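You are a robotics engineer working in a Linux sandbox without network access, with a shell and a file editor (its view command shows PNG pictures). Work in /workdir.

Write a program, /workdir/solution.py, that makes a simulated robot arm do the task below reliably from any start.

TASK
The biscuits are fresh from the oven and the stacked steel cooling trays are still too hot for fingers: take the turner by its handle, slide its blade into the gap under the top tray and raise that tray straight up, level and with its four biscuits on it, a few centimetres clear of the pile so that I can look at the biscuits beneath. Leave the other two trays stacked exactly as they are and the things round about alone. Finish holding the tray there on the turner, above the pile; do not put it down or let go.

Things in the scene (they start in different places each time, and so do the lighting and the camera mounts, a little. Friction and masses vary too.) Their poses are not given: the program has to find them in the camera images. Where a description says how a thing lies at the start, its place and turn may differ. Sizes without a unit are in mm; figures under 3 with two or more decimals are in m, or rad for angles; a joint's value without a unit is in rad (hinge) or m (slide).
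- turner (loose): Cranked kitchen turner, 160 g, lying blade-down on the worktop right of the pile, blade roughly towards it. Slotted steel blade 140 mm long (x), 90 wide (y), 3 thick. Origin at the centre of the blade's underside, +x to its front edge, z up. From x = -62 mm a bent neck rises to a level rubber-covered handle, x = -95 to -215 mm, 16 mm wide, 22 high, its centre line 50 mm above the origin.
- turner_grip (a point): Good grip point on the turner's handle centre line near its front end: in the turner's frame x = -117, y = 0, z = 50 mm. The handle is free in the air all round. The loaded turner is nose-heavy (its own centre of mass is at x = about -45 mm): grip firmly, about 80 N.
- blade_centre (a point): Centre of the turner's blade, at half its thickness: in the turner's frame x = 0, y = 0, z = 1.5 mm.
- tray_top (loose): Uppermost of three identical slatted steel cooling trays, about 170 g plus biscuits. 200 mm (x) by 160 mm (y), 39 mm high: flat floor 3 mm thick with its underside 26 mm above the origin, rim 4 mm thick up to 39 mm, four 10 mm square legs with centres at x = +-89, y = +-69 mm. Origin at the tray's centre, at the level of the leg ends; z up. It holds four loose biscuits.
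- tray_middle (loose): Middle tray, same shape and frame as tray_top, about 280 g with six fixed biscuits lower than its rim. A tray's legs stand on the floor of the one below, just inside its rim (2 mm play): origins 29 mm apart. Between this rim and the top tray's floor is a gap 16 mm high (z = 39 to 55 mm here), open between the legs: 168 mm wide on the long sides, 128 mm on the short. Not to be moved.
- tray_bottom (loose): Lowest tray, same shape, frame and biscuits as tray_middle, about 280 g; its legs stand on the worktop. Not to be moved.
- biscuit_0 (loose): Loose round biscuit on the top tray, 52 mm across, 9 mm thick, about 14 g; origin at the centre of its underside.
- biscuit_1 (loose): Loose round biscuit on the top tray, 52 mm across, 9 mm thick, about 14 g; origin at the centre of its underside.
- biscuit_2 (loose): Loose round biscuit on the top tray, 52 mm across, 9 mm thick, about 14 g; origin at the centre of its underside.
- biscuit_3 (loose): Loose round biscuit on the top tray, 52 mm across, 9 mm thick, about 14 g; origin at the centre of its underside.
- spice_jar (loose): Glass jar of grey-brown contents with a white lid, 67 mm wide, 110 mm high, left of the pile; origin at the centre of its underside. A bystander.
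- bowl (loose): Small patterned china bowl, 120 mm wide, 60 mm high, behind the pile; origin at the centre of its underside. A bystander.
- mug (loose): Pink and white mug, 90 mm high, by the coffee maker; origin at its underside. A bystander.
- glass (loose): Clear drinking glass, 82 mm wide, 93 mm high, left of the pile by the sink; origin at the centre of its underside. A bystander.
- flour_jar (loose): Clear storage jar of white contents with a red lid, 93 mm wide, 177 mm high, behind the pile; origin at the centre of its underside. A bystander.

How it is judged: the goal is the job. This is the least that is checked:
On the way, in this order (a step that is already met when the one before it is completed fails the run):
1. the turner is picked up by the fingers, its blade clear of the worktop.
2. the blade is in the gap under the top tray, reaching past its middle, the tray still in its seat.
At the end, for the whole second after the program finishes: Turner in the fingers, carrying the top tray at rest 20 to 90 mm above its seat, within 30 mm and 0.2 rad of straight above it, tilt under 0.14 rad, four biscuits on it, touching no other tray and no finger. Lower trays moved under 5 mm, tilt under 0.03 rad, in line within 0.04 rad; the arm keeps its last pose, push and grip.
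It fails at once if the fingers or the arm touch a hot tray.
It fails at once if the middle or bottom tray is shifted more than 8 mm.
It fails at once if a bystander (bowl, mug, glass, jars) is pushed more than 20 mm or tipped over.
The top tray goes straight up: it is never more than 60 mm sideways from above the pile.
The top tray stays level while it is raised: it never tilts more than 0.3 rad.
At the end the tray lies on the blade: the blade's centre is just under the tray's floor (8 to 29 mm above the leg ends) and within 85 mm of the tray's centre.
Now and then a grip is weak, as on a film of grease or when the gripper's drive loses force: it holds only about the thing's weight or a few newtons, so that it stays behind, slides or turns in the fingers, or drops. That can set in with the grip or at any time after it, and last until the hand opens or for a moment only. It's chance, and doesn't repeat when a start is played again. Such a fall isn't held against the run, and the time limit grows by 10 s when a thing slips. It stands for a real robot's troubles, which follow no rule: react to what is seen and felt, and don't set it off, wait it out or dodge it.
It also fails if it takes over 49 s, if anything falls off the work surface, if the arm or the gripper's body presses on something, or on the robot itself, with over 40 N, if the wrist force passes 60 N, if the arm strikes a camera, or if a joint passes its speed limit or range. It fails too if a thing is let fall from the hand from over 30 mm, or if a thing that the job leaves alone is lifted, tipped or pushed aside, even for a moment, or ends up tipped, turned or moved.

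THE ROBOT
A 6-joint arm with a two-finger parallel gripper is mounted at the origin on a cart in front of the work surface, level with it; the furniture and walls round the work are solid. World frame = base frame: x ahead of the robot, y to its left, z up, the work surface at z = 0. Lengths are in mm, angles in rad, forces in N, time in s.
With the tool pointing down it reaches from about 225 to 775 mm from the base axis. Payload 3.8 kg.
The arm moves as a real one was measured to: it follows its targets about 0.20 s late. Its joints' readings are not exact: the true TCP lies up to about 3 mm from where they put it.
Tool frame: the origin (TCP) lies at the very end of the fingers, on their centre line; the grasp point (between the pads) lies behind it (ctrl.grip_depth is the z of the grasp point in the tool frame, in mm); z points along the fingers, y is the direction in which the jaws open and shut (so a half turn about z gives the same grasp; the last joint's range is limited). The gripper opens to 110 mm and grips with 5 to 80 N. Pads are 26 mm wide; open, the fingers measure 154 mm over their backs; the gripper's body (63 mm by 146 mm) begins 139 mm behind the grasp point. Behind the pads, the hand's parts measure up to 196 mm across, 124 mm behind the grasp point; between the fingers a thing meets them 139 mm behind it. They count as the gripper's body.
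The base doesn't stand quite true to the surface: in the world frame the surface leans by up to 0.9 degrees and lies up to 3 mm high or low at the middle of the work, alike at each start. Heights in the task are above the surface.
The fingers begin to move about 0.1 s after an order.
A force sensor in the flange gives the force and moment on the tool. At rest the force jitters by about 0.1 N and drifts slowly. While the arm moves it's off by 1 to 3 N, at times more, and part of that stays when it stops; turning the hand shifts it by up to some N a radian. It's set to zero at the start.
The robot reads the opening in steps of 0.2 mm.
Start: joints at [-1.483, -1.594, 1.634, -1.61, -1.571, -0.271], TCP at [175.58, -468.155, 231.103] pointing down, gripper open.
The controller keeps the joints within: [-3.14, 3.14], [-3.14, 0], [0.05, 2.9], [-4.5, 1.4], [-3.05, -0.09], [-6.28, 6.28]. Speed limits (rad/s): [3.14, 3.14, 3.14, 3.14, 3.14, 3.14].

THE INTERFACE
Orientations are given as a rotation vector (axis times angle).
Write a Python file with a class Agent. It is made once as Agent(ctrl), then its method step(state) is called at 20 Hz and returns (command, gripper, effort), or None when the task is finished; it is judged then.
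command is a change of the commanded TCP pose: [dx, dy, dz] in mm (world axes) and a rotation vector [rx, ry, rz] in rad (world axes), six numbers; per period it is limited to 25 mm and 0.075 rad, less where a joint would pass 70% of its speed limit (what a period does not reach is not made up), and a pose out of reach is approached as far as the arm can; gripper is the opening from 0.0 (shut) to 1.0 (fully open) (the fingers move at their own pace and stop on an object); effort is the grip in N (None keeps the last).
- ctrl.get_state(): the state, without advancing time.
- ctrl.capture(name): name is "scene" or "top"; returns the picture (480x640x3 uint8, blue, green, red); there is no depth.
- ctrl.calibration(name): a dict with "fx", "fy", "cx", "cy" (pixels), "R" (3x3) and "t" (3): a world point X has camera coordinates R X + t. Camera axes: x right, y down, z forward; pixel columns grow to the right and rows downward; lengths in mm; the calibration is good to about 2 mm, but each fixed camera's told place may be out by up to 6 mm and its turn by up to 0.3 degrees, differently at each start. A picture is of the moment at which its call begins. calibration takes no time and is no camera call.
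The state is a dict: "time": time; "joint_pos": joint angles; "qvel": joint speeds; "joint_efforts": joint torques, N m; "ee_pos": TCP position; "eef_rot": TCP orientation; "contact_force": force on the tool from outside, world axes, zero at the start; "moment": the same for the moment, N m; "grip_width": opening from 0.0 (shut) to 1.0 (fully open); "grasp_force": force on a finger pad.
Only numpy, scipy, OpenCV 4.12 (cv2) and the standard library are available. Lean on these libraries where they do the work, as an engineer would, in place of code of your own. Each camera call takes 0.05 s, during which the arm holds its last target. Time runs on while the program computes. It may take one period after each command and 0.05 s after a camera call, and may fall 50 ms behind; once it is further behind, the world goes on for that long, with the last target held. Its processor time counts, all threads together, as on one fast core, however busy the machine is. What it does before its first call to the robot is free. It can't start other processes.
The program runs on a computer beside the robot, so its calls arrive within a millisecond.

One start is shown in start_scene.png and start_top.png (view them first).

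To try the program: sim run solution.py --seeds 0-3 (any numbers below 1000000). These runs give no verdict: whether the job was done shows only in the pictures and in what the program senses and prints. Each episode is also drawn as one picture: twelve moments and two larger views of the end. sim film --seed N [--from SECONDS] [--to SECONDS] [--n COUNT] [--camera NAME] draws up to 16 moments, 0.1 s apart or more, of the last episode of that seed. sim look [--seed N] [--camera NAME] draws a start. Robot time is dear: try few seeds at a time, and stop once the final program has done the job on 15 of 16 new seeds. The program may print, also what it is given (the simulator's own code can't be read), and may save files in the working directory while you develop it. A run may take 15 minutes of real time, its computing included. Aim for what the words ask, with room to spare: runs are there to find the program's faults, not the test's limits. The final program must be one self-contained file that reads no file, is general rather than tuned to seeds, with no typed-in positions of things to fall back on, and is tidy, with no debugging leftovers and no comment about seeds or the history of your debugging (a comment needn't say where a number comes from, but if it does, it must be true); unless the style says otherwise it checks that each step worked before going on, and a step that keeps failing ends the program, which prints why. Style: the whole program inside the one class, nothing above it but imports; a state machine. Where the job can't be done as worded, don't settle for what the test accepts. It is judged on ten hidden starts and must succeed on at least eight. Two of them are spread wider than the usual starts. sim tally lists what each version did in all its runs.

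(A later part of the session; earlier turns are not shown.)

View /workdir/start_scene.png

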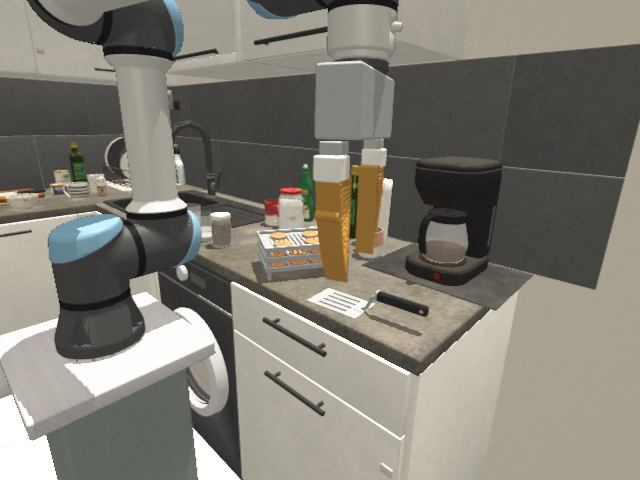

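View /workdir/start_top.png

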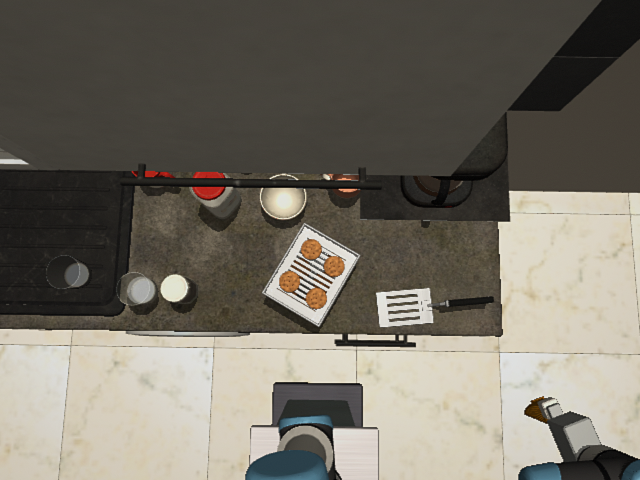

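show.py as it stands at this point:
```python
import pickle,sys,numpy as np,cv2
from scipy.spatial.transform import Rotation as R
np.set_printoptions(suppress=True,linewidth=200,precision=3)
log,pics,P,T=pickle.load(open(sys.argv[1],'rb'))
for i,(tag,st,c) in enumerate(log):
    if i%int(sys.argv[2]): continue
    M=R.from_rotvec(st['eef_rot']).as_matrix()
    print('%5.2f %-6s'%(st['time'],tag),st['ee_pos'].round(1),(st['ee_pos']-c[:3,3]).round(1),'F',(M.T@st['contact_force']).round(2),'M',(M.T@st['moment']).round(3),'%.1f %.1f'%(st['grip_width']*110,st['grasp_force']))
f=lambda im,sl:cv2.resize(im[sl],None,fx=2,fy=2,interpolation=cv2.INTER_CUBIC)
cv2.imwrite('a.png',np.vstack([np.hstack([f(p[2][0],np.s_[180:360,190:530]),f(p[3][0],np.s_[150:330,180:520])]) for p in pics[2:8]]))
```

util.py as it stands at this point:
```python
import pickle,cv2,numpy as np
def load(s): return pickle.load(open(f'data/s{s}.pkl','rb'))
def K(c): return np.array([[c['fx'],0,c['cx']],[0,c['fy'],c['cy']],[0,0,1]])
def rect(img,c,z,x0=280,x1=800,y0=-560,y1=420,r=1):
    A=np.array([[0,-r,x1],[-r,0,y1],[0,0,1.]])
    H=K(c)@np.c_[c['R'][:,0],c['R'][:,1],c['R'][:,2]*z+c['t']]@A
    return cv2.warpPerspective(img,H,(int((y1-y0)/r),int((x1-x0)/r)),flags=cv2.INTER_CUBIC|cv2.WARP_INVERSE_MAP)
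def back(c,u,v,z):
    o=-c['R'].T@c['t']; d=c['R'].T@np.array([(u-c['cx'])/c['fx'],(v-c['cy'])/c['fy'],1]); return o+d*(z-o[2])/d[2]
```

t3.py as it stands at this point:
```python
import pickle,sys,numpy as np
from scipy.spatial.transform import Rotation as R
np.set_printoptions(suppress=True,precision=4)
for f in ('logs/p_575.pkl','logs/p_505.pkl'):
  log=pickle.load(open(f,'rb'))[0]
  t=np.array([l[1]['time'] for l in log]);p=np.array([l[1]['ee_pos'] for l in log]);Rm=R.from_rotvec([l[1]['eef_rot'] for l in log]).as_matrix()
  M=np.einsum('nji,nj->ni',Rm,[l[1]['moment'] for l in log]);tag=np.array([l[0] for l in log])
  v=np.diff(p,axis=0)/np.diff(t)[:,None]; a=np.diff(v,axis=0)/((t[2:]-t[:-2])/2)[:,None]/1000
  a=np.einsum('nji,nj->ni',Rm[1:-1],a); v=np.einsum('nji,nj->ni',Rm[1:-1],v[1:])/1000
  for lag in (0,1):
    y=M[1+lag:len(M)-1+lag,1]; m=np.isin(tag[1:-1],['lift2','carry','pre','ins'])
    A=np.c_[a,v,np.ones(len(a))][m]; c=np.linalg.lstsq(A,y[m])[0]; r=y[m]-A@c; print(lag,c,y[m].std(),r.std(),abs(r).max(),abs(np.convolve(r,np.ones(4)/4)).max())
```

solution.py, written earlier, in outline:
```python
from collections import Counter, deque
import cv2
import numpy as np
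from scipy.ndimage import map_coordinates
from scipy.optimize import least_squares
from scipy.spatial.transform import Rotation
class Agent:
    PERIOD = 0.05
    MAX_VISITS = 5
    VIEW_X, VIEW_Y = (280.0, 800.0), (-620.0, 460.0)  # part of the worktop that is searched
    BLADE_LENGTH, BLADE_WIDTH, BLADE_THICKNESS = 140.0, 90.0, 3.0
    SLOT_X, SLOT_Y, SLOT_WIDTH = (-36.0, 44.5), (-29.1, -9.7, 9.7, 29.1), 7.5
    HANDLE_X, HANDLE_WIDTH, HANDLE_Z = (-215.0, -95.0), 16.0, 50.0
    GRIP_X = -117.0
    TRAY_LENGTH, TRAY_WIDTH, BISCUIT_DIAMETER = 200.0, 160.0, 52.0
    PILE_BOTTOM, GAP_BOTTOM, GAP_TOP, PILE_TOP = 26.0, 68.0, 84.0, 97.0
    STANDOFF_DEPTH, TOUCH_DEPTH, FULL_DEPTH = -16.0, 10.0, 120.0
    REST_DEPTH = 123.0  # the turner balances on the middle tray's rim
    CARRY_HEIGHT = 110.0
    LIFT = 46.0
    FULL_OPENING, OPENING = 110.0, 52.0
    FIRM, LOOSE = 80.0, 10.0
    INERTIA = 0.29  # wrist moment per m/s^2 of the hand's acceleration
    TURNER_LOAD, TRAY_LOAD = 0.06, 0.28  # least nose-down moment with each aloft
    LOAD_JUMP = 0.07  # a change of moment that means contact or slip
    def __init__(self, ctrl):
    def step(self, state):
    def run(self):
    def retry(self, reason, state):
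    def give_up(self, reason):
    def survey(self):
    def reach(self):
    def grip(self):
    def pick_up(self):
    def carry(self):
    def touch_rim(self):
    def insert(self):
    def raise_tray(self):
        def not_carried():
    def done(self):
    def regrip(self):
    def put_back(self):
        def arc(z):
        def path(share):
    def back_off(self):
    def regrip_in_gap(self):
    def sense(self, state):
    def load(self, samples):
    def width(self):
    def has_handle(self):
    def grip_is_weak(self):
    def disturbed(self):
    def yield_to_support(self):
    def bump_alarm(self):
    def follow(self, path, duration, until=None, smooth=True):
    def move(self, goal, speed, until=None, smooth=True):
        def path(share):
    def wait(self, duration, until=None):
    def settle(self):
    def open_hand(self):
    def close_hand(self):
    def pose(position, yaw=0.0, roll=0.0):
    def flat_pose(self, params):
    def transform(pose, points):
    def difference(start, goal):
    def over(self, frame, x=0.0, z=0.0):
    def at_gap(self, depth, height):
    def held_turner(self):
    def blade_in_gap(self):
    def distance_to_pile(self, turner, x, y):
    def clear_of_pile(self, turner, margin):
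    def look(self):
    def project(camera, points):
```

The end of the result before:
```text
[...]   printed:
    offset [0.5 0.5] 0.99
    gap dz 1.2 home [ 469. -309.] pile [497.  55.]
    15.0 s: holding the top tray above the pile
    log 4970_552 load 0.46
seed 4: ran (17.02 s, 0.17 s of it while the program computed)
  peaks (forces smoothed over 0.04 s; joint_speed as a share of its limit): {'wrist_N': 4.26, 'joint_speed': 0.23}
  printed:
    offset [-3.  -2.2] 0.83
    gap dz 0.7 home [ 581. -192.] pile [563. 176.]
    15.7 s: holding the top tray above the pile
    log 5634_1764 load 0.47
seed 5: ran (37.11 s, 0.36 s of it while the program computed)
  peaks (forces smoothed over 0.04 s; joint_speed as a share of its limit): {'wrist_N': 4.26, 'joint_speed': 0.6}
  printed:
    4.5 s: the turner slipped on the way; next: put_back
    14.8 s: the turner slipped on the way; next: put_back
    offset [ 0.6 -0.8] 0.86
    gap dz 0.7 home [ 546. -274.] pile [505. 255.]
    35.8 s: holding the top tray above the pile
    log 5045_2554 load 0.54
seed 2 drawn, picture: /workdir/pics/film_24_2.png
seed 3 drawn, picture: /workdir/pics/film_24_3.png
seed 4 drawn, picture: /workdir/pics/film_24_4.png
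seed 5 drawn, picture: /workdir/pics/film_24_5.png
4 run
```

```bash
cd /workdir; cat > show.py <<'E'
import pickle,sys,numpy as np,cv2
from scipy.spatial.transform import Rotation as R
np.set_printoptions(suppress=True,linewidth=200,precision=3)
log,pics,P,G,notes=pickle.load(open('logs/%s.pkl'%sys.argv[1],'rb'))
a,b,n=float(sys.argv[2]),float(sys.argv[3]),int(sys.argv[4])
for i,(tag,st,c,l,u,e,eff) in enumerate(log):
    if i%n or not a<=st['time']<=b: continue
    M=R.from_rotvec(st['eef_rot']).as_matrix()
    print('%5.2f %-10s'%(st['time'],tag),st['ee_pos'].round(0),'F',(M.T@st['contact_force']).round(1),'M',(M.T@st['moment']).round(2),'L %.3f u %.3f e %.3f'%(l,u,e),'w %.1f %.1f/%d'%(st['grip_width']*110,st['grasp_force'],eff))
E
python3 show.py 5045_2554 3.3 5.5 1;python3 show.py 5045_2554 5.5 8.5 3; python3 show.py 5045_2554 14 15.5 1
python3 - <<'E'
from util import *
from solution import Agent
exec(open('t4.py').read().split('class A(')[0])
out=[]
for s in (0,11,6,4):
    v=Agent(C(load(s))); im,cam=v.look(); P=v.find_pile(im,cam)
    c=v.project(cam,P[:3,3]).astype(int); big=cv2.resize(im,None,fx=6,fy=6,interpolation=cv2.INTER_CUBIC)
    for p in v.project(cam,v.transform(P,v.pile_edges(cam,P)[:,:3])): cv2.circle(big,tuple(np.round(p*6+2.5).astype(int)),2,(0,0,255),-1)
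    out.append(big[c[1]*6-360:c[1]*6+360,c[0]*6-360:c[0]*6+360])
cv2.imwrite('a.png',np.vstack([np.hstack(out[:2]),np.hstack(out[2:])]))
E
```

View /workdir/a.png

View /workdir/pics/film_24_5.png

```text
 3.31 grip       [ 483. -372.   31.] F [ 0.6  2.1 -0.2] M [-0.12  0.03 -0.05] L -0.029 u 0.000 e -0.017 w 13.2 80.0/80
 3.36 pick_up    [ 483. -372.   31.] F [ 0.5  1.9 -0.3] M [-0.1   0.02 -0.05] L -0.019 u 0.000 e -0.017 w 13.2 80.0/80
 3.41 pick_up    [ 483. -372.   31.] F [ 0.4  1.9 -0.2] M [-0.11  0.03 -0.06] L -0.026 u 0.000 e -0.017 w 13.2 80.0/80
 3.46 pick_up    [ 483. -372.   31.] F [0.4 2.2 0.9] M [-0.18  0.02 -0.03] L -0.017 u 0.000 e -0.017 w 13.2 80.0/80
 3.51 pick_up    [ 483. -372.   31.] F [0.8 2.3 1.8] M [-0.17  0.03 -0.04] L -0.031 u 0.000 e -0.017 w 13.2 80.0/80
 3.56 pick_up    [ 483. -372.   32.] F [0.4 2.6 2.1] M [-0.13 -0.1  -0.04] L 0.102 u 0.000 e -0.017 w 13.2 80.0/80
 3.61 pick_up    [ 483. -372.   33.] F [0.5 1.8 1.8] M [-0.12 -0.09 -0.03] L 0.093 u 0.000 e -0.017 w 13.2 80.0/80
 3.66 pick_up    [ 483. -372.   34.] F [0.5 1.9 2.7] M [-0.16 -0.08 -0.04] L 0.085 u 0.000 e -0.017 w 13.2 80.0/80
 3.71 pick_up    [ 483. -372.   36.] F [1.  2.7 1.8] M [-0.13 -0.08 -0.05] L 0.084 u 0.000 e -0.017 w 13.2 80.0/80
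 3.76 pick_up    [ 483. -372.   37.] F [-0.3  2.1  2. ] M [-0.14 -0.12 -0.06] L 0.120 u 0.000 e -0.017 w 13.2 80.0/80
 3.81 pick_up    [ 483. -372.   39.] F [0.  2.3 2. ] M [-0.17 -0.1  -0.06] L 0.101 u 0.000 e -0.017 w 13.2 80.0/80
 3.86 pick_up    [ 483. -372.   39.] F [-0.2  2.6  1.7] M [-0.14 -0.12 -0.06] L 0.122 u 0.000 e -0.017 w 13.2 80.0/80
 3.91 pick_up    [ 483. -372.   40.] F [0.  2.1 1.7] M [-0.15 -0.12 -0.05] L 0.124 u 0.000 e -0.017 w 13.2 80.0/80
 3.96 carry      [ 483. -372.   40.] F [-0.2  1.9  1.4] M [-0.11 -0.13 -0.06] L 0.127 u 0.125 e -0.017 w 13.2 80.0/80
 4.01 carry      [ 483. -372.   41.] F [-0.1  2.4  1.5] M [-0.12 -0.14 -0.05] L 0.136 u 0.125 e -0.017 w 13.2 80.0/80
 4.06 carry      [ 483. -372.   41.] F [-0.   2.3  1.3] M [-0.11 -0.13 -0.05] L 0.124 u 0.125 e -0.017 w 13.2 80.0/80
 4.11 carry      [ 483. -372.   41.] F [-0.   2.   1.8] M [-0.14 -0.13 -0.05] L 0.132 u 0.125 e -0.017 w 13.2 80.0/80
 4.16 carry      [ 483. -372.   43.] F [0.  2.1 3.2] M [-0.15 -0.11 -0.04] L 0.106 u 0.125 e -0.017 w 13.2 80.0/80
 4.21 carry      [ 483. -372.   45.] F [0.5 2.9 2.5] M [-0.15 -0.1  -0.05] L 0.099 u 0.124 e -0.017 w 13.2 80.0/80
 4.26 carry      [ 483. -372.   49.] F [2.2 2.  2.2] M [-0.12 -0.06 -0.02] L 0.060 u 0.123 e -0.017 w 13.2 80.0/80
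 4.31 carry      [ 483. -372.   54.] F [0.1 1.7 1.7] M [-0.14 -0.08 -0.04] L 0.077 u 0.121 e -0.017 w 13.2 80.0/80
 4.36 carry      [ 483. -372.   61.] F [1.6 2.5 1.4] M [-0.09 -0.07 -0.01] L 0.069 u 0.120 e -0.017 w 13.2 80.0/80
 4.41 carry      [ 483. -372.   68.] F [1.8 3.  1.2] M [-0.15 -0.06 -0.03] L 0.058 u 0.118 e -0.017 w 13.2 80.0/80
 4.46 put_back   [ 483. -372.   76.] F [3.  1.1 1.1] M [-0.08 -0.03  0.  ] L 0.030 u 0.118 e -0.017 w 13.2 80.0/80
 4.51 put_back   [ 483. -373.   84.] F [0.6 1.  1.9] M [-0.14 -0.06 -0.04] L 0.066 u 0.118 e -0.017 w 13.2 80.0/80
 4.56 put_back   [ 484. -373.   92.] F [0.5 2.2 0.4] M [-0.19 -0.08 -0.05] L 0.088 u 0.118 e -0.017 w 13.2 80.0/80
 4.61 put_back   [ 484. -373.   99.] F [1.2 2.6 1. ] M [-0.17 -0.07 -0.04] L 0.083 u 0.118 e -0.017 w 13.2 80.0/80
 4.66 put_back   [ 483. -373.  102.] F [1.6 3.1 0.9] M [-0.17 -0.   -0.02] L 0.004 u 0.118 e -0.017 w 13.2 80.0/80
 4.71 put_back   [ 483. -373.  104.] F [1.2 2.3 0.8] M [-0.14 -0.03 -0.03] L 0.057 u 0.118 e -0.017 w 13.2 80.0/80
 4.76 put_back   [ 483. -374.  105.] F [1.5 2.3 1.3] M [-0.15 -0.01 -0.04] L 0.045 u 0.118 e -0.017 w 13.2 80.0/80
 4.81 put_back   [ 482. -375.  105.] F [1.  2.1 1.8] M [-0.17 -0.02 -0.05] L 0.057 u 0.118 e -0.017 w 13.2 80.0/80
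 4.86 put_back   [ 481. -376.  104.] F [1.4 1.5 0.9] M [-0.14 -0.03 -0.04] L 0.058 u 0.118 e -0.017 w 13.2 80.0/80
 4.91 put_back   [ 480. -377.  102.] F [1.3 1.4 2.2] M [-0.12 -0.03 -0.03] L 0.064 u 0.118 e -0.017 w 13.2 80.0/80
 4.96 put_back   [ 479. -379.  100.] F [1.3 1.  1.1] M [-0.08 -0.03 -0.01] L 0.050 u 0.118 e -0.017 w 13.2 80.0/80
 5.01 put_back   [ 478. -380.   98.] F [1.4 1.5 0.7] M [-0.07 -0.03  0.01] L 0.053 u 0.118 e -0.017 w 13.2 80.0/80
 5.06 put_back   [ 477. -382.   95.] F [2.3 1.6 0.7] M [-0.09 -0.01  0.02] L 0.020 u 0.118 e -0.017 w 13.2 80.0/80
 5.11 put_back   [ 476. -384.   92.] F [2.4 2.  1.2] M [-0.13 -0.02  0.  ] L 0.031 u 0.118 e -0.017 w 13.2 80.0/80
 5.16 put_back   [ 475. -385.   89.] F [ 1.6  3.4 -0.2] M [-0.09 -0.1  -0.05] L 0.103 u 0.118 e -0.017 w 13.2 80.0/80
 5.21 put_back   [ 474. -387.   86.] F [ 0.5  2.3 -0.2] M [-0.07 -0.1  -0.  ] L 0.101 u 0.118 e -0.017 w 13.2 80.0/80
 5.26 put_back   [ 472. -389.   82.] F [1.5 2.9 0.9] M [-0.13 -0.06 -0.01] L 0.053 u 0.118 e -0.017 w 13.2 80.0/80
 5.31 put_back   [ 471. -391.   79.] F [1.1 3.6 2.2] M [-0.18 -0.04 -0.01] L 0.032 u 0.118 e -0.017 w 13.2 80.0/80
 5.36 put_back   [ 470. -392.   75.] F [1.7 2.2 1.7] M [-0.15 -0.08 -0.03] L 0.074 u 0.118 e -0.017 w 13.2 80.0/80
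 5.41 put_back   [ 469. -394.   71.] F [1.9 2.4 1.9] M [-0.12 -0.06 -0.01] L 0.054 u 0.118 e -0.017 w 13.2 80.0/80
 5.46 put_back   [ 468. -396.   68.] F [1.3 2.4 2.9] M [-0.18 -0.09 -0.06] L 0.076 u 0.118 e -0.017 w 13.2 80.0/80
 5.51 put_back   [ 467. -397.   64.] F [0.  2.5 1.1] M [-0.16 -0.13 -0.07] L 0.119 u 0.118 e -0.017 w 13.2 80.0/80
 5.66 put_back   [ 464. -401.   53.] F [-0.3  1.8  2. ] M [-0.12 -0.12 -0.03] L 0.106 u 0.118 e -0.017 w 13.2 80.0/80
 5.81 put_back   [ 462. -404.   44.] F [-0.5  2.5  0.4] M [-0.15 -0.16 -0.07] L 0.147 u 0.118 e -0.017 w 13.2 80.0/80
 5.96 put_back   [ 461. -406.   37.] F [1.2 1.8 0.6] M [-0.1  -0.05  0.  ] L 0.041 u 0.118 e -0.017 w 13.2 80.0/80
 6.11 put_back   [ 460. -407.   33.] F [0.5 2.5 1.8] M [-0.13 -0.14 -0.02] L 0.122 u 0.118 e -0.017 w 13.2 80.0/80
 6.26 put_back   [ 462. -404.   31.] F [-0.  2.  2.] M [-0.15 -0.19 -0.04] L 0.069 u 0.118 e -0.017 w 13.2 80.0/80
 6.41 put_back   [ 469. -395.   31.] F [0.  2.2 1.2] M [-0.11 -0.09 -0.02] L 0.015 u 0.118 e -0.017 w 13.2 80.0/80
 6.56 put_back   [ 477. -383.   31.] F [-0.7  2.9  0.8] M [-0.15 -0.02 -0.03] L 0.058 u 0.118 e -0.017 w 13.2 80.0/80
 6.71 put_back   [ 482. -375.   31.] F [ 0.4  3.  -0.2] M [-0.24 -0.01 -0.07] L 0.115 u 0.118 e -0.017 w 13.2 80.0/80
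 6.86 put_back   [ 483. -373.   31.] F [0.2 2.4 0.3] M [-0.21 -0.09 -0.05] L 0.127 u 0.118 e -0.017 w 13.2 80.0/80
 7.01 back_off   [ 483. -373.   31.] F [0.  2.1 0.3] M [-0.19 -0.09 -0.04] L 0.098 u 0.118 e -0.017 w 13.2 80.0/80
 7.16 back_off   [ 483. -372.   31.] F [0.  2.2 0.2] M [-0.15 -0.   -0.06] L 0.003 u 0.118 e -0.017 w 47.3 0.0/80
 7.31 back_off   [ 483. -372.   31.] F [-0.3  2.1  0.7] M [-0.13 -0.   -0.05] L 0.003 u 0.118 e -0.017 w 51.8 0.0/80
 7.46 back_off   [ 483. -372.   36.] F [0.1 2.8 1.2] M [-0.13  0.04 -0.03] L -0.040 u 0.118 e -0.017 w 51.9 0.0/80
 7.61 back_off   [ 483. -372.   54.] F [-0.4  2.9  1.3] M [-0.13  0.04 -0.03] L -0.042 u 0.118 e -0.017 w 51.9 0.0/80
 7.76 back_off   [ 484. -373.   82.] F [1.5 2.3 0.5] M [-0.13  0.03 -0.04] L -0.026 u 0.118 e -0.017 w 51.9 0.0/80
 7.91 back_off   [ 484. -373.  110.] F [ 0.4  3.9 -0.7] M [-0.11 -0.01 -0.06] L 0.013 u 0.118 e -0.017 w 51.9 0.0/80
 8.06 back_off   [ 484. -373.  129.] F [ 1.7  2.7 -0.8] M [-0.18  0.08 -0.04] L -0.061 u 0.118 e -0.017 w 51.9 0.0/80
 8.21 back_off   [ 477. -375.  137.] F [1.6 3.  0.6] M [-0.27  0.22 -0.02] L -0.055 u 0.118 e -0.017 w 51.9 0.0/80
 8.36 back_off   [ 453. -382.  146.] F [2.5 4.6 0.3] M [-0.34  0.17 -0.05] L 0.008 u 0.118 e -0.017 w 51.9 0.0/80
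14.02 carry      [ 482. -372.  137.] F [0.8 2.8 0.6] M [-0.18 -0.12 -0.03] L 0.095 u 0.070 e -0.019 w 13.2 80.0/80
14.07 carry      [ 482. -370.  138.] F [-0.6  2.7  2. ] M [-0.23 -0.19 -0.04] L 0.127 u 0.071 e -0.019 w 13.2 80.0/80
14.12 carry      [ 482. -369.  139.] F [0.1 1.5 0.8] M [-0.18 -0.18 -0.02] L 0.096 u 0.073 e -0.019 w 13.2 80.0/80
14.17 carry      [ 482. -366.  140.] F [-0.3  1.5  1.5] M [-0.19 -0.19 -0.03] L 0.085 u 0.073 e -0.019 w 13.2 80.0/80
14.22 carry      [ 482. -362.  140.] F [0.3 2.1 1. ] M [-0.21 -0.2  -0.04] L 0.091 u 0.074 e -0.019 w 13.2 80.0/80
14.27 carry      [ 483. -357.  141.] F [0.2 2.9 2.3] M [-0.22 -0.18 -0.02] L 0.065 u 0.074 e -0.019 w 13.2 80.0/80
14.32 carry      [ 483. -351.  141.] F [-0.3  3.2  1.4] M [-0.22 -0.22 -0.05] L 0.114 u 0.074 e -0.019 w 13.2 80.0/80
14.37 carry      [ 483. -343.  141.] F [-0.4  3.   2. ] M [-0.18 -0.19 -0.03] L 0.089 u 0.075 e -0.019 w 13.2 80.0/80
14.42 carry      [ 484. -335.  141.] F [0.3 4.3 1.2] M [-0.2  -0.2  -0.04] L 0.101 u 0.076 e -0.019 w 13.2 80.0/80
14.47 carry      [ 484. -326.  141.] F [-0.4  3.3  1.5] M [-0.17 -0.21 -0.07] L 0.120 u 0.077 e -0.019 w 13.2 80.0/80
14.52 carry      [ 484. -316.  141.] F [0.4 1.1 0.7] M [-0.12 -0.19 -0.03] L 0.102 u 0.078 e -0.019 w 13.2 80.0/80
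14.57 carry      [ 485. -306.  141.] F [0.  2.9 1.5] M [-0.14 -0.16 -0.01] L 0.078 u 0.078 e -0.019 w 13.2 80.0/80
14.62 carry      [ 485. -295.  141.] F [0.2 3.1 0.5] M [-0.15 -0.16 -0.03] L 0.091 u 0.078 e -0.019 w 13.2 80.0/80
14.67 carry      [ 486. -283.  141.] F [-0.4  1.6  1.5] M [-0.13 -0.2  -0.05] L 0.139 u 0.079 e -0.019 w 13.2 80.0/80
14.72 carry      [ 486. -270.  141.] F [1.4 2.2 0.8] M [-0.1  -0.19 -0.04] L 0.131 u 0.081 e -0.019 w 13.2 80.0/80
14.77 put_back   [ 487. -257.  141.] F [0.3 1.7 0.6] M [-0.06 -0.23 -0.06] L 0.189 u 0.081 e -0.019 w 13.2 80.0/80
14.82 put_back   [ 487. -244.  141.] F [-1.2  2.   1.3] M [-0.05 -0.09 -0.03] L 0.055 u 0.081 e -0.019 w 13.2 80.0/80
14.87 put_back   [ 488. -232.  141.] F [1.8 1.6 0.8] M [ 0.08  0.33 -0.06] L -0.214 u 0.081 e -0.019 w 13.2 80.0/80
14.92 put_back   [ 488. -224.  141.] F [2.1 1.8 1.9] M [ 0.11  0.32 -0.1 ] L 0.073 u 0.081 e -0.019 w 13.2 80.0/80
14.97 put_back   [ 489. -219.  141.] F [2.4 0.5 0.9] M [ 0.17  0.27 -0.05] L 0.165 u 0.081 e -0.019 w 13.2 80.0/80
15.02 put_back   [ 490. -218.  141.] F [2.3 0.3 0.7] M [ 0.16  0.19 -0.06] L 0.179 u 0.081 e -0.019 w 13.2 80.0/80
15.07 put_back   [ 492. -220.  141.] F [2.2 0.  1.7] M [ 0.12  0.15 -0.05] L 0.155 u 0.081 e -0.019 w 13.2 80.0/80
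15.12 put_back   [ 494. -224.  141.] F [ 1.2 -0.1  1.7] M [ 0.09  0.04 -0.06] L 0.180 u 0.081 e -0.019 w 13.2 80.0/80
15.17 put_back   [ 496. -230.  141.] F [1.3 0.3 1.1] M [ 0.05  0.06 -0.02] L 0.121 u 0.081 e -0.019 w 13.2 80.0/80
15.22 put_back   [ 500. -238.  141.] F [-0.4 -0.6  1.5] M [ 0.   -0.02 -0.03] L 0.143 u 0.081 e -0.019 w 13.2 80.0/80
15.27 put_back   [ 503. -246.  141.] F [ 0.4 -0.   2.4] M [-0.02  0.01 -0.01] L 0.077 u 0.081 e -0.019 w 13.2 80.0/80
15.32 put_back   [ 506. -255.  141.] F [0.1 2.6 3.4] M [-0.13 -0.04 -0.03] L 0.091 u 0.081 e -0.019 w 13.2 80.0/80
15.37 put_back   [ 510. -264.  141.] F [1.1 2.3 1.4] M [-0.11 -0.09 -0.01] L 0.107 u 0.081 e -0.019 w 13.2 80.0/80
15.42 put_back   [ 513. -273.  141.] F [0.3 2.6 2.1] M [-0.18 -0.11 -0.03] L 0.100 u 0.081 e -0.019 w 13.2 80.0/80
15.47 put_back   [ 516. -281.  141.] F [0.4 0.4 1.8] M [-0.15 -0.15  0.02] L 0.110 u 0.081 e -0.019 w 13.2 80.0/80
```

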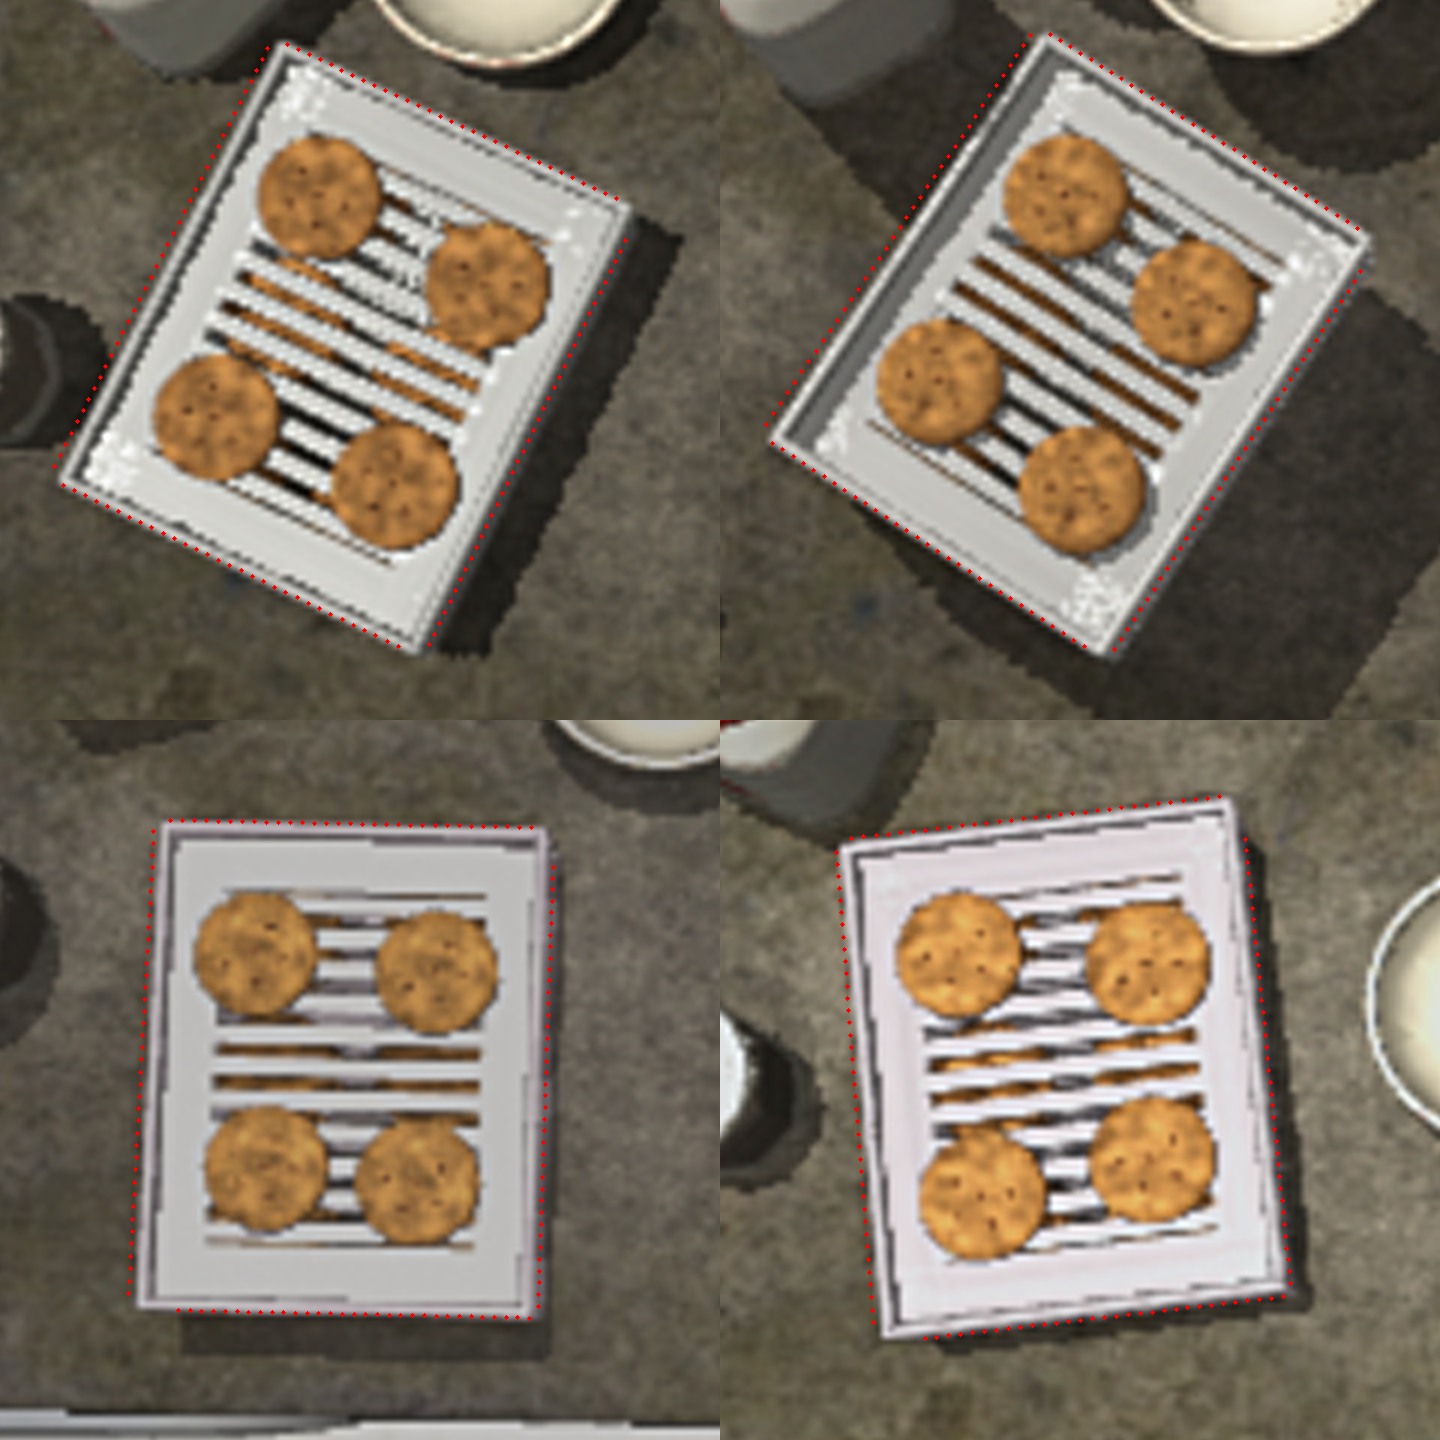

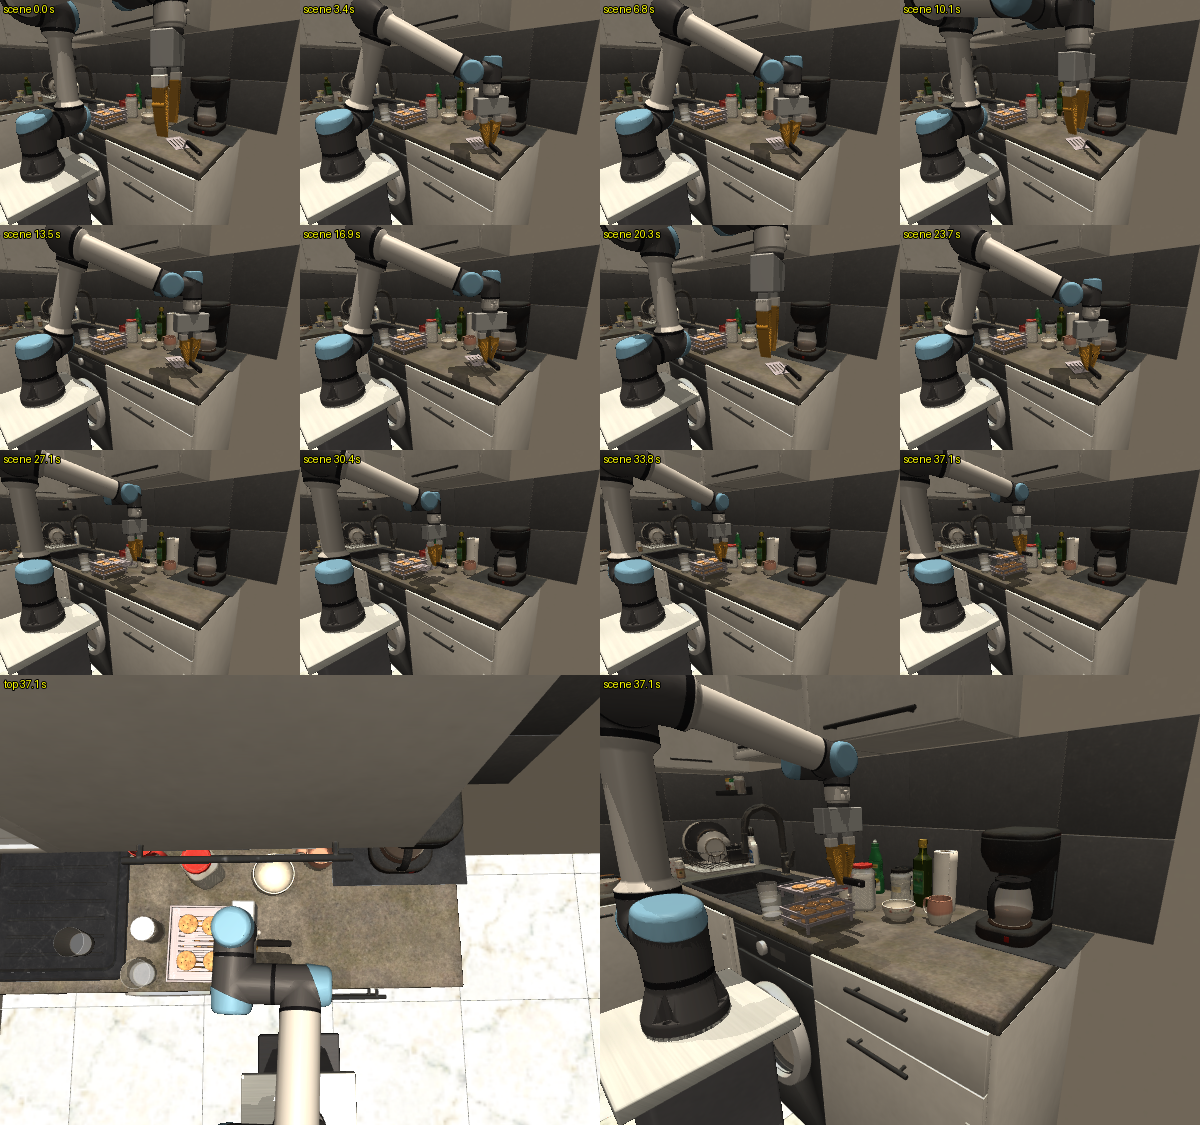

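```bash
cd /workdir; cat > t3.py <<'E'
import pickle,sys,glob,numpy as np
from scipy.spatial.transform import Rotation as R
np.set_printoptions(suppress=True,precision=4,linewidth=200)
AA=[];YY=[]
for f in glob.glob('logs/[0-9]*.pkl'):
  log=pickle.load(open(f,'rb'))[0]
  t=np.array([l[1]['time'] for l in log]);p=np.array([l[1]['ee_pos'] for l in log]);Rm=R.from_rotvec([l[1]['eef_rot'] for l in log]).as_matrix()
  tool=lambda x:np.einsum('nji,nj->ni',Rm,x)
  M=tool([l[1]['moment'] for l in log]);F=tool([l[1]['contact_force'] for l in log]);tag=np.array([l[0] for l in log])
  a=np.zeros_like(p)
  for i in range(2,len(t)): a[i]=2*np.polyfit(t[i-2:i+1]-t[i],p[i-2:i+1]/1000,2)[0]
  a=tool(a); a1=np.roll(a,1,0)
  m=np.isin(tag,['carry','insert'])&(np.roll(tag,4)!='touch_rim')
  y=M[m,1]
  for nm,A in (('a',np.c_[a[:,0]]),('aF',np.c_[a[:,0],F[:,0]]),('all',np.c_[a[:,0],a1[:,0],F,M[:,[0,2]]])):
    A=np.c_[A,np.ones(len(a))][m]; c=np.linalg.lstsq(A,y)[0]; r=y-A@c; print(f,nm,c,r.std().round(3),abs(np.convolve(r,np.ones(2)/2)).max().round(3))
E
python3 t3.py; python3 show.py 5045_2554 28 36 2 | cut -c1-140
```

```text
logs/5634_1764.pkl a [-0.3107 -0.0921] 0.021 0.052
logs/5634_1764.pkl aF [-0.284   0.0115 -0.0992] 0.02 0.044
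logs/5634_1764.pkl all [-0.5007  0.2315  0.0141 -0.0049  0.0058 -0.0385 -0.4034 -0.1125] 0.014 0.026
logs/5045_2554.pkl a [-0.2342 -0.1294] 0.042 0.105
logs/5045_2554.pkl aF [-0.2107  0.0387 -0.1272] 0.028 0.075
logs/5045_2554.pkl all [-0.5297  0.217   0.0145 -0.0026  0.0022 -0.4976  1.1062 -0.1277] 0.017 0.039
logs/4970_552.pkl a [-0.2988 -0.1457] 0.019 0.055
logs/4970_552.pkl aF [-0.2956  0.0017 -0.1441] 0.019 0.055
logs/4970_552.pkl all [-0.5291  0.2559  0.0074 -0.001  -0.0045 -0.0413 -0.2123 -0.1265] 0.012 0.028
logs/5016_1025.pkl a [-0.3095 -0.1075] 0.014 0.034
logs/5016_1025.pkl aF [-0.3121 -0.0026 -0.1105] 0.013 0.032
logs/5016_1025.pkl all [-0.4881  0.2082 -0.0007 -0.0014  0.0002  0.0509  0.2725 -0.1157] 0.01 0.018
28.06 touch_rim  [495.  -1. 137.] F [-0.4  0.4  0.8] M [-0.03 -0.16 -0.03] L 0.159 u 0.144 e -0.041 w 13.2 80.0/80
28.16 touch_rim  [495.  -1. 136.] F [-0.3  0.6  1.9] M [-0.03 -0.14 -0.03] L 0.136 u 0.145 e -0.041 w 13.2 80.0/80
28.26 touch_rim  [495.  -1. 135.] F [-0.1  1.3  2. ] M [-0.08 -0.14 -0.05] L 0.144 u 0.145 e -0.041 w 13.2 80.0/80
28.36 touch_rim  [495.  -1. 134.] F [-0.1  1.5  1.4] M [-0.08 -0.13 -0.04] L 0.127 u 0.145 e -0.041 w 13.2 80.0/80
28.46 touch_rim  [495.  -1. 133.] F [-0.6  1.3  1.2] M [-0.03 -0.17 -0.04] L 0.174 u 0.145 e -0.041 w 13.2 80.0/80
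28.56 touch_rim  [495.  -1. 132.] F [-0.   0.9  0.4] M [-0.02 -0.16 -0.03] L 0.159 u 0.147 e -0.041 w 13.2 80.0/80
28.66 touch_rim  [495.  -1. 131.] F [-0.1  0.8  1.1] M [-0.01 -0.13 -0.02] L 0.135 u 0.147 e -0.041 w 13.2 80.0/80
28.76 touch_rim  [495.  -1. 130.] F [0.1 0.4 0.8] M [-0.02 -0.13 -0.03] L 0.135 u 0.146 e -0.041 w 13.2 80.0/80
28.86 touch_rim  [495.  -1. 128.] F [-0.8  1.   0.4] M [-0.05 -0.1  -0.06] L 0.098 u 0.146 e -0.041 w 13.2 80.0/80
28.96 touch_rim  [495.  -1. 127.] F [-0.7  0.7 -0.4] M [-0.06  0.04 -0.03] L -0.039 u 0.146 e -0.041 w 13.2 80.0/80
29.06 touch_rim  [495.  -1. 127.] F [-0.9  1.  -0.2] M [-0.1   0.12 -0.04] L -0.123 u 0.146 e -0.041 w 13.2 80.0/80
29.16 touch_rim  [495.  -1. 128.] F [-0.1  0.6  1.4] M [-0.08 -0.   -0.03] L 0.009 u 0.146 e -0.041 w 13.2 80.0/80
29.26 touch_rim  [495.  -1. 131.] F [0.1 1.2 1.3] M [-0.06 -0.14 -0.03] L 0.133 u 0.146 e -0.041 w 13.2 80.0/80
29.36 insert     [495.  -1. 132.] F [-0.4  0.4  1.3] M [-0.03 -0.14 -0.04] L 0.141 u 0.145 e -0.041 w 13.2 80.0/80
29.46 insert     [495.  -1. 132.] F [0.1 0.8 1.7] M [-0.03 -0.11 -0.03] L 0.120 u 0.145 e -0.041 w 13.2 80.0/80
29.56 insert     [495.  -2. 133.] F [0.1 0.8 1.4] M [-0.01 -0.08 -0.02] L 0.134 u 0.143 e -0.041 w 13.2 80.0/80
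29.66 insert     [494.  -5. 133.] F [0.2 0.6 2. ] M [-0.01 -0.08 -0.05] L 0.145 u 0.142 e -0.041 w 13.2 80.0/80
29.76 insert     [494. -10. 133.] F [-0.3 -0.4  2. ] M [ 0.01 -0.15  0.  ] L 0.173 u 0.143 e -0.041 w 13.2 80.0/80
29.86 insert     [494. -15. 133.] F [-0.9  0.5  1.3] M [ 0.01 -0.23 -0.02] L 0.193 u 0.145 e -0.041 w 13.2 80.0/80
29.96 insert     [494. -18. 132.] F [-0.5  2.1  1. ] M [-0.07 -0.22 -0.05] L 0.155 u 0.147 e -0.041 w 13.2 80.0/80
30.06 insert     [494. -20. 130.] F [-0.3  1.4  0.3] M [-0.05 -0.15 -0.03] L 0.113 u 0.147 e -0.041 w 13.2 80.0/80
30.16 insert     [494. -20. 126.] F [-0.7  1.8  1.3] M [-0.06 -0.15 -0.04] L 0.137 u 0.145 e -0.041 w 13.2 80.0/80
30.26 insert     [494. -20. 120.] F [0.5 1.6 0.1] M [-0.04 -0.12 -0.01] L 0.116 u 0.144 e -0.041 w 13.2 80.0/80
30.36 insert     [494. -21. 114.] F [0.5 1.1 1.3] M [-0.08 -0.12 -0.03] L 0.115 u 0.141 e -0.041 w 13.2 80.0/80
30.46 insert     [494. -21. 110.] F [0.3 1.8 1.3] M [-0.09 -0.14 -0.04] L 0.136 u 0.142 e -0.041 w 13.2 80.0/80
30.56 insert     [494. -20. 107.] F [0.1 2.1 0.8] M [-0.07 -0.17 -0.05] L 0.158 u 0.142 e -0.041 w 13.2 80.0/80
30.66 insert     [494. -19. 107.] F [-0.3  1.8  0.8] M [-0.05 -0.19 -0.05] L 0.163 u 0.143 e -0.041 w 13.2 80.0/80
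30.76 insert     [494. -17. 106.] F [0.3 1.3 1.7] M [-0.06 -0.12 -0.01] L 0.096 u 0.142 e -0.041 w 13.2 80.0/80
30.86 insert     [494. -15. 106.] F [-0.7  1.3  1.1] M [-0.08 -0.17 -0.05] L 0.156 u 0.142 e -0.041 w 13.2 80.0/80
30.96 insert     [494. -12. 106.] F [-0.3  1.4  2.4] M [-0.12 -0.12 -0.05] L 0.113 u 0.143 e -0.041 w 13.2 80.0/80
31.06 insert     [494. -10. 106.] F [-0.1  1.4  1.3] M [-0.09 -0.11 -0.04] L 0.120 u 0.142 e -0.041 w 13.2 80.0/80
31.16 insert     [494.  -7. 106.] F [-0.3  1.2  1. ] M [-0.06 -0.14 -0.04] L 0.153 u 0.143 e -0.041 w 13.2 80.0/80
31.26 insert     [494.  -6. 106.] F [-1.1  0.6  1. ] M [-0.02 -0.18 -0.05] L 0.198 u 0.144 e -0.041 w 13.2 80.0/80
31.36 insert     [494.  -5. 106.] F [-0.8  1.2  1.6] M [-0.03 -0.2  -0.04] L 0.194 u 0.147 e -0.041 w 13.2 80.0/80
31.46 insert     [495.  -3. 106.] F [-1.5  1.3  1.9] M [-0.08 -0.23 -0.06] L 0.200 u 0.149 e -0.041 w 13.2 80.0/80
31.56 insert     [495.   1. 106.] F [-2.  -0.2  1.3] M [-0.01 -0.25 -0.06] L 0.207 u 0.151 e -0.041 w 13.2 80.0/80
31.66 insert     [495.   5. 106.] F [-1.5  0.9  3. ] M [-0.04 -0.19 -0.04] L 0.147 u 0.153 e -0.041 w 13.2 80.0/80
31.76 insert     [495.  11. 106.] F [-2.   1.4  1.5] M [-0.02 -0.23 -0.05] L 0.192 u 0.155 e -0.041 w 13.2 80.0/80
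31.86 insert     [495.  18. 106.] F [-1.   1.5  0.9] M [-0.05 -0.2  -0.05] L 0.168 u 0.157 e -0.041 w 13.2 80.0/80
31.96 insert     [496.  26. 106.] F [-0.5  3.   1.6] M [-0.08 -0.2  -0.07] L 0.178 u 0.158 e -0.041 w 13.2 80.0/80
32.06 insert     [496.  35. 106.] F [-1.1  0.6  1.2] M [-0.04 -0.21 -0.05] L 0.190 u 0.159 e -0.041 w 13.2 80.0/80
32.16 insert     [496.  44. 106.] F [-1.7  1.5  1.9] M [-0.02 -0.22 -0.05] L 0.213 u 0.161 e -0.041 w 13.2 80.0/80
32.26 insert     [497.  53. 106.] F [-0.1  1.4  2. ] M [-0.06 -0.15 -0.06] L 0.148 u 0.161 e -0.041 w 13.2 80.0/80
32.36 insert     [497.  63. 106.] F [-0.3  1.8  1.8] M [-0.08 -0.17 -0.05] L 0.173 u 0.161 e -0.041 w 13.2 80.0/80
32.46 insert     [497.  72. 106.] F [0.4 1.2 0.8] M [-0.02 -0.15 -0.03] L 0.154 u 0.163 e -0.041 w 13.2 80.0/80
32.56 insert     [498.  80. 106.] F [-0.1  1.   1. ] M [-0.05 -0.16 -0.04] L 0.181 u 0.164 e -0.041 w 13.2 80.0/80
32.66 insert     [498.  88. 106.] F [-0.6  0.4  1.3] M [-0.02 -0.12 -0.03] L 0.144 u 0.164 e -0.041 w 13.2 80.0/80
32.76 insert     [498.  95. 106.] F [-1.3  1.5  3.3] M [-0.03 -0.16 -0.04] L 0.186 u 0.164 e -0.041 w 13.2 80.0/80
32.86 insert     [498. 101. 106.] F [-1.3  2.1  2.8] M [-0.09 -0.17 -0.09] L 0.205 u 0.164 e -0.041 w 13.2 80.0/80
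32.96 insert     [498. 105. 106.] F [0.3 1.3 2.1] M [-0.04 -0.08 -0.03] L 0.127 u 0.165 e -0.041 w 13.2 80.0/80
33.06 insert     [499. 107. 106.] F [-0.6  1.4  1.5] M [-0.06 -0.13 -0.06] L 0.175 u 0.165 e -0.041 w 13.2 80.0/80
33.16 raise_tray [499. 109. 106.] F [-0.6  2.2  1.6] M [-0.11 -0.16 -0.08] L 0.187 u 0.165 e -0.041 w 13.2 80.0/80
33.26 raise_tray [499. 109. 106.] F [-0.5  2.4  1.5] M [-0.12 -0.18 -0.08] L 0.193 u 0.165 e -0.041 w 13.2 80.0/80
33.36 raise_tray [499. 109. 106.] F [-0.7  2.2  2.1] M [-0.12 -0.16 -0.09] L 0.161 u 0.165 e -0.041 w 13.2 80.0/80
33.46 raise_tray [499. 109. 107.] F [-1.   1.8  2.1] M [-0.13 -0.17 -0.07] L 0.170 u 0.165 e -0.041 w 13.2 80.0/80
33.56 raise_tray [499. 109. 108.] F [-0.8  1.3  2.1] M [-0.11 -0.15 -0.05] L 0.152 u 0.165 e -0.041 w 13.2 80.0/80
33.66 raise_tray [499. 109. 110.] F [-1.3  1.6  2.6] M [-0.09 -0.17 -0.06] L 0.166 u 0.165 e -0.041 w 13.2 80.0/80
33.76 raise_tray [499. 109. 113.] F [-1.   2.   1.8] M [-0.09 -0.19 -0.08] L 0.192 u 0.165 e -0.041 w 13.2 80.0/80
33.86 raise_tray [498. 109. 116.] F [-0.3  1.5  4. ] M [-0.14 -0.43 -0.07] L 0.438 u 0.165 e -0.041 w 13.2 80.0/80
33.96 raise_tray [498. 109. 119.] F [-0.5  1.9  3.6] M [-0.08 -0.44 -0.03] L 0.428 u 0.165 e -0.041 w 13.2 80.0/80
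34.06 raise_tray [498. 109. 123.] F [0.3 1.2 3. ] M [-0.05 -0.46 -0.01] L 0.462 u 0.165 e -0.041 w 13.2 80.0/80
34.16 raise_tray [498. 109. 126.] F [0.3 1.8 4. ] M [-0.11 -0.5  -0.05] L 0.503 u 0.165 e -0.041 w 13.2 80.0/80
34.26 raise_tray [498. 109. 131.] F [0.2 1.9 4.2] M [-0.09 -0.48 -0.03] L 0.484 u 0.165 e -0.041 w 13.2 80.0/80
34.36 raise_tray [498. 109. 135.] F [-0.3  0.7  4.6] M [-0.08 -0.5  -0.04] L 0.503 u 0.165 e -0.041 w 13.2 80.0/80
34.46 raise_tray [498. 109. 139.] F [-0.7  1.4  4.8] M [-0.09 -0.53 -0.05] L 0.536 u 0.165 e -0.041 w 13.2 80.0/80
34.56 raise_tray [498. 109. 143.] F [-0.1  2.   4.6] M [-0.09 -0.51 -0.05] L 0.513 u 0.165 e -0.041 w 13.2 80.0/80
34.66 raise_tray [498. 109. 146.] F [0.  1.  4.5] M [-0.06 -0.49 -0.01] L 0.493 u 0.165 e -0.041 w 13.2 80.0/80
34.76 raise_tray [498. 109. 149.] F [-0.4  1.2  4.3] M [-0.05 -0.49 -0.01] L 0.486 u 0.165 e -0.041 w 13.2 80.0/80
34.86 raise_tray [498. 109. 152.] F [-0.3  1.   4.5] M [-0.08 -0.51 -0.04] L 0.507 u 0.165 e -0.041 w 13.2 80.0/80
34.96 raise_tray [498. 109. 155.] F [-0.2  1.4  4.3] M [-0.08 -0.52 -0.04] L 0.519 u 0.165 e -0.041 w 13.2 80.0/80
35.06 raise_tray [498. 109. 157.] F [0.2 0.6 4.4] M [-0.04 -0.49 -0.02] L 0.489 u 0.165 e -0.041 w 13.2 80.0/80
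35.16 raise_tray [498. 109. 158.] F [-0.3  1.4  4.6] M [-0.1  -0.49 -0.03] L 0.492 u 0.165 e -0.041 w 13.2 80.0/80
35.26 raise_tray [498. 109. 158.] F [-0.8  1.6  4.4] M [-0.1  -0.52 -0.04] L 0.517 u 0.165 e -0.041 w 13.2 80.0/80
35.36 raise_tray [498. 109. 158.] F [-0.4  1.3  4.9] M [-0.08 -0.5  -0.04] L 0.497 u 0.165 e -0.041 w 13.2 80.0/80
35.46 raise_tray [498. 109. 158.] F [-0.4  1.2  4.9] M [-0.09 -0.49 -0.04] L 0.491 u 0.165 e -0.041 w 13.2 80.0/80
35.56 raise_tray [498. 109. 158.] F [-0.6  1.2  4.6] M [-0.08 -0.5  -0.04] L 0.506 u 0.165 e -0.041 w 13.2 80.0/80
35.66 done       [498. 109. 158.] F [-0.2  1.3  4.7] M [-0.07 -0.49 -0.04] L 0.485 u 0.165 e -0.041 w 13.2 80.0/80
```

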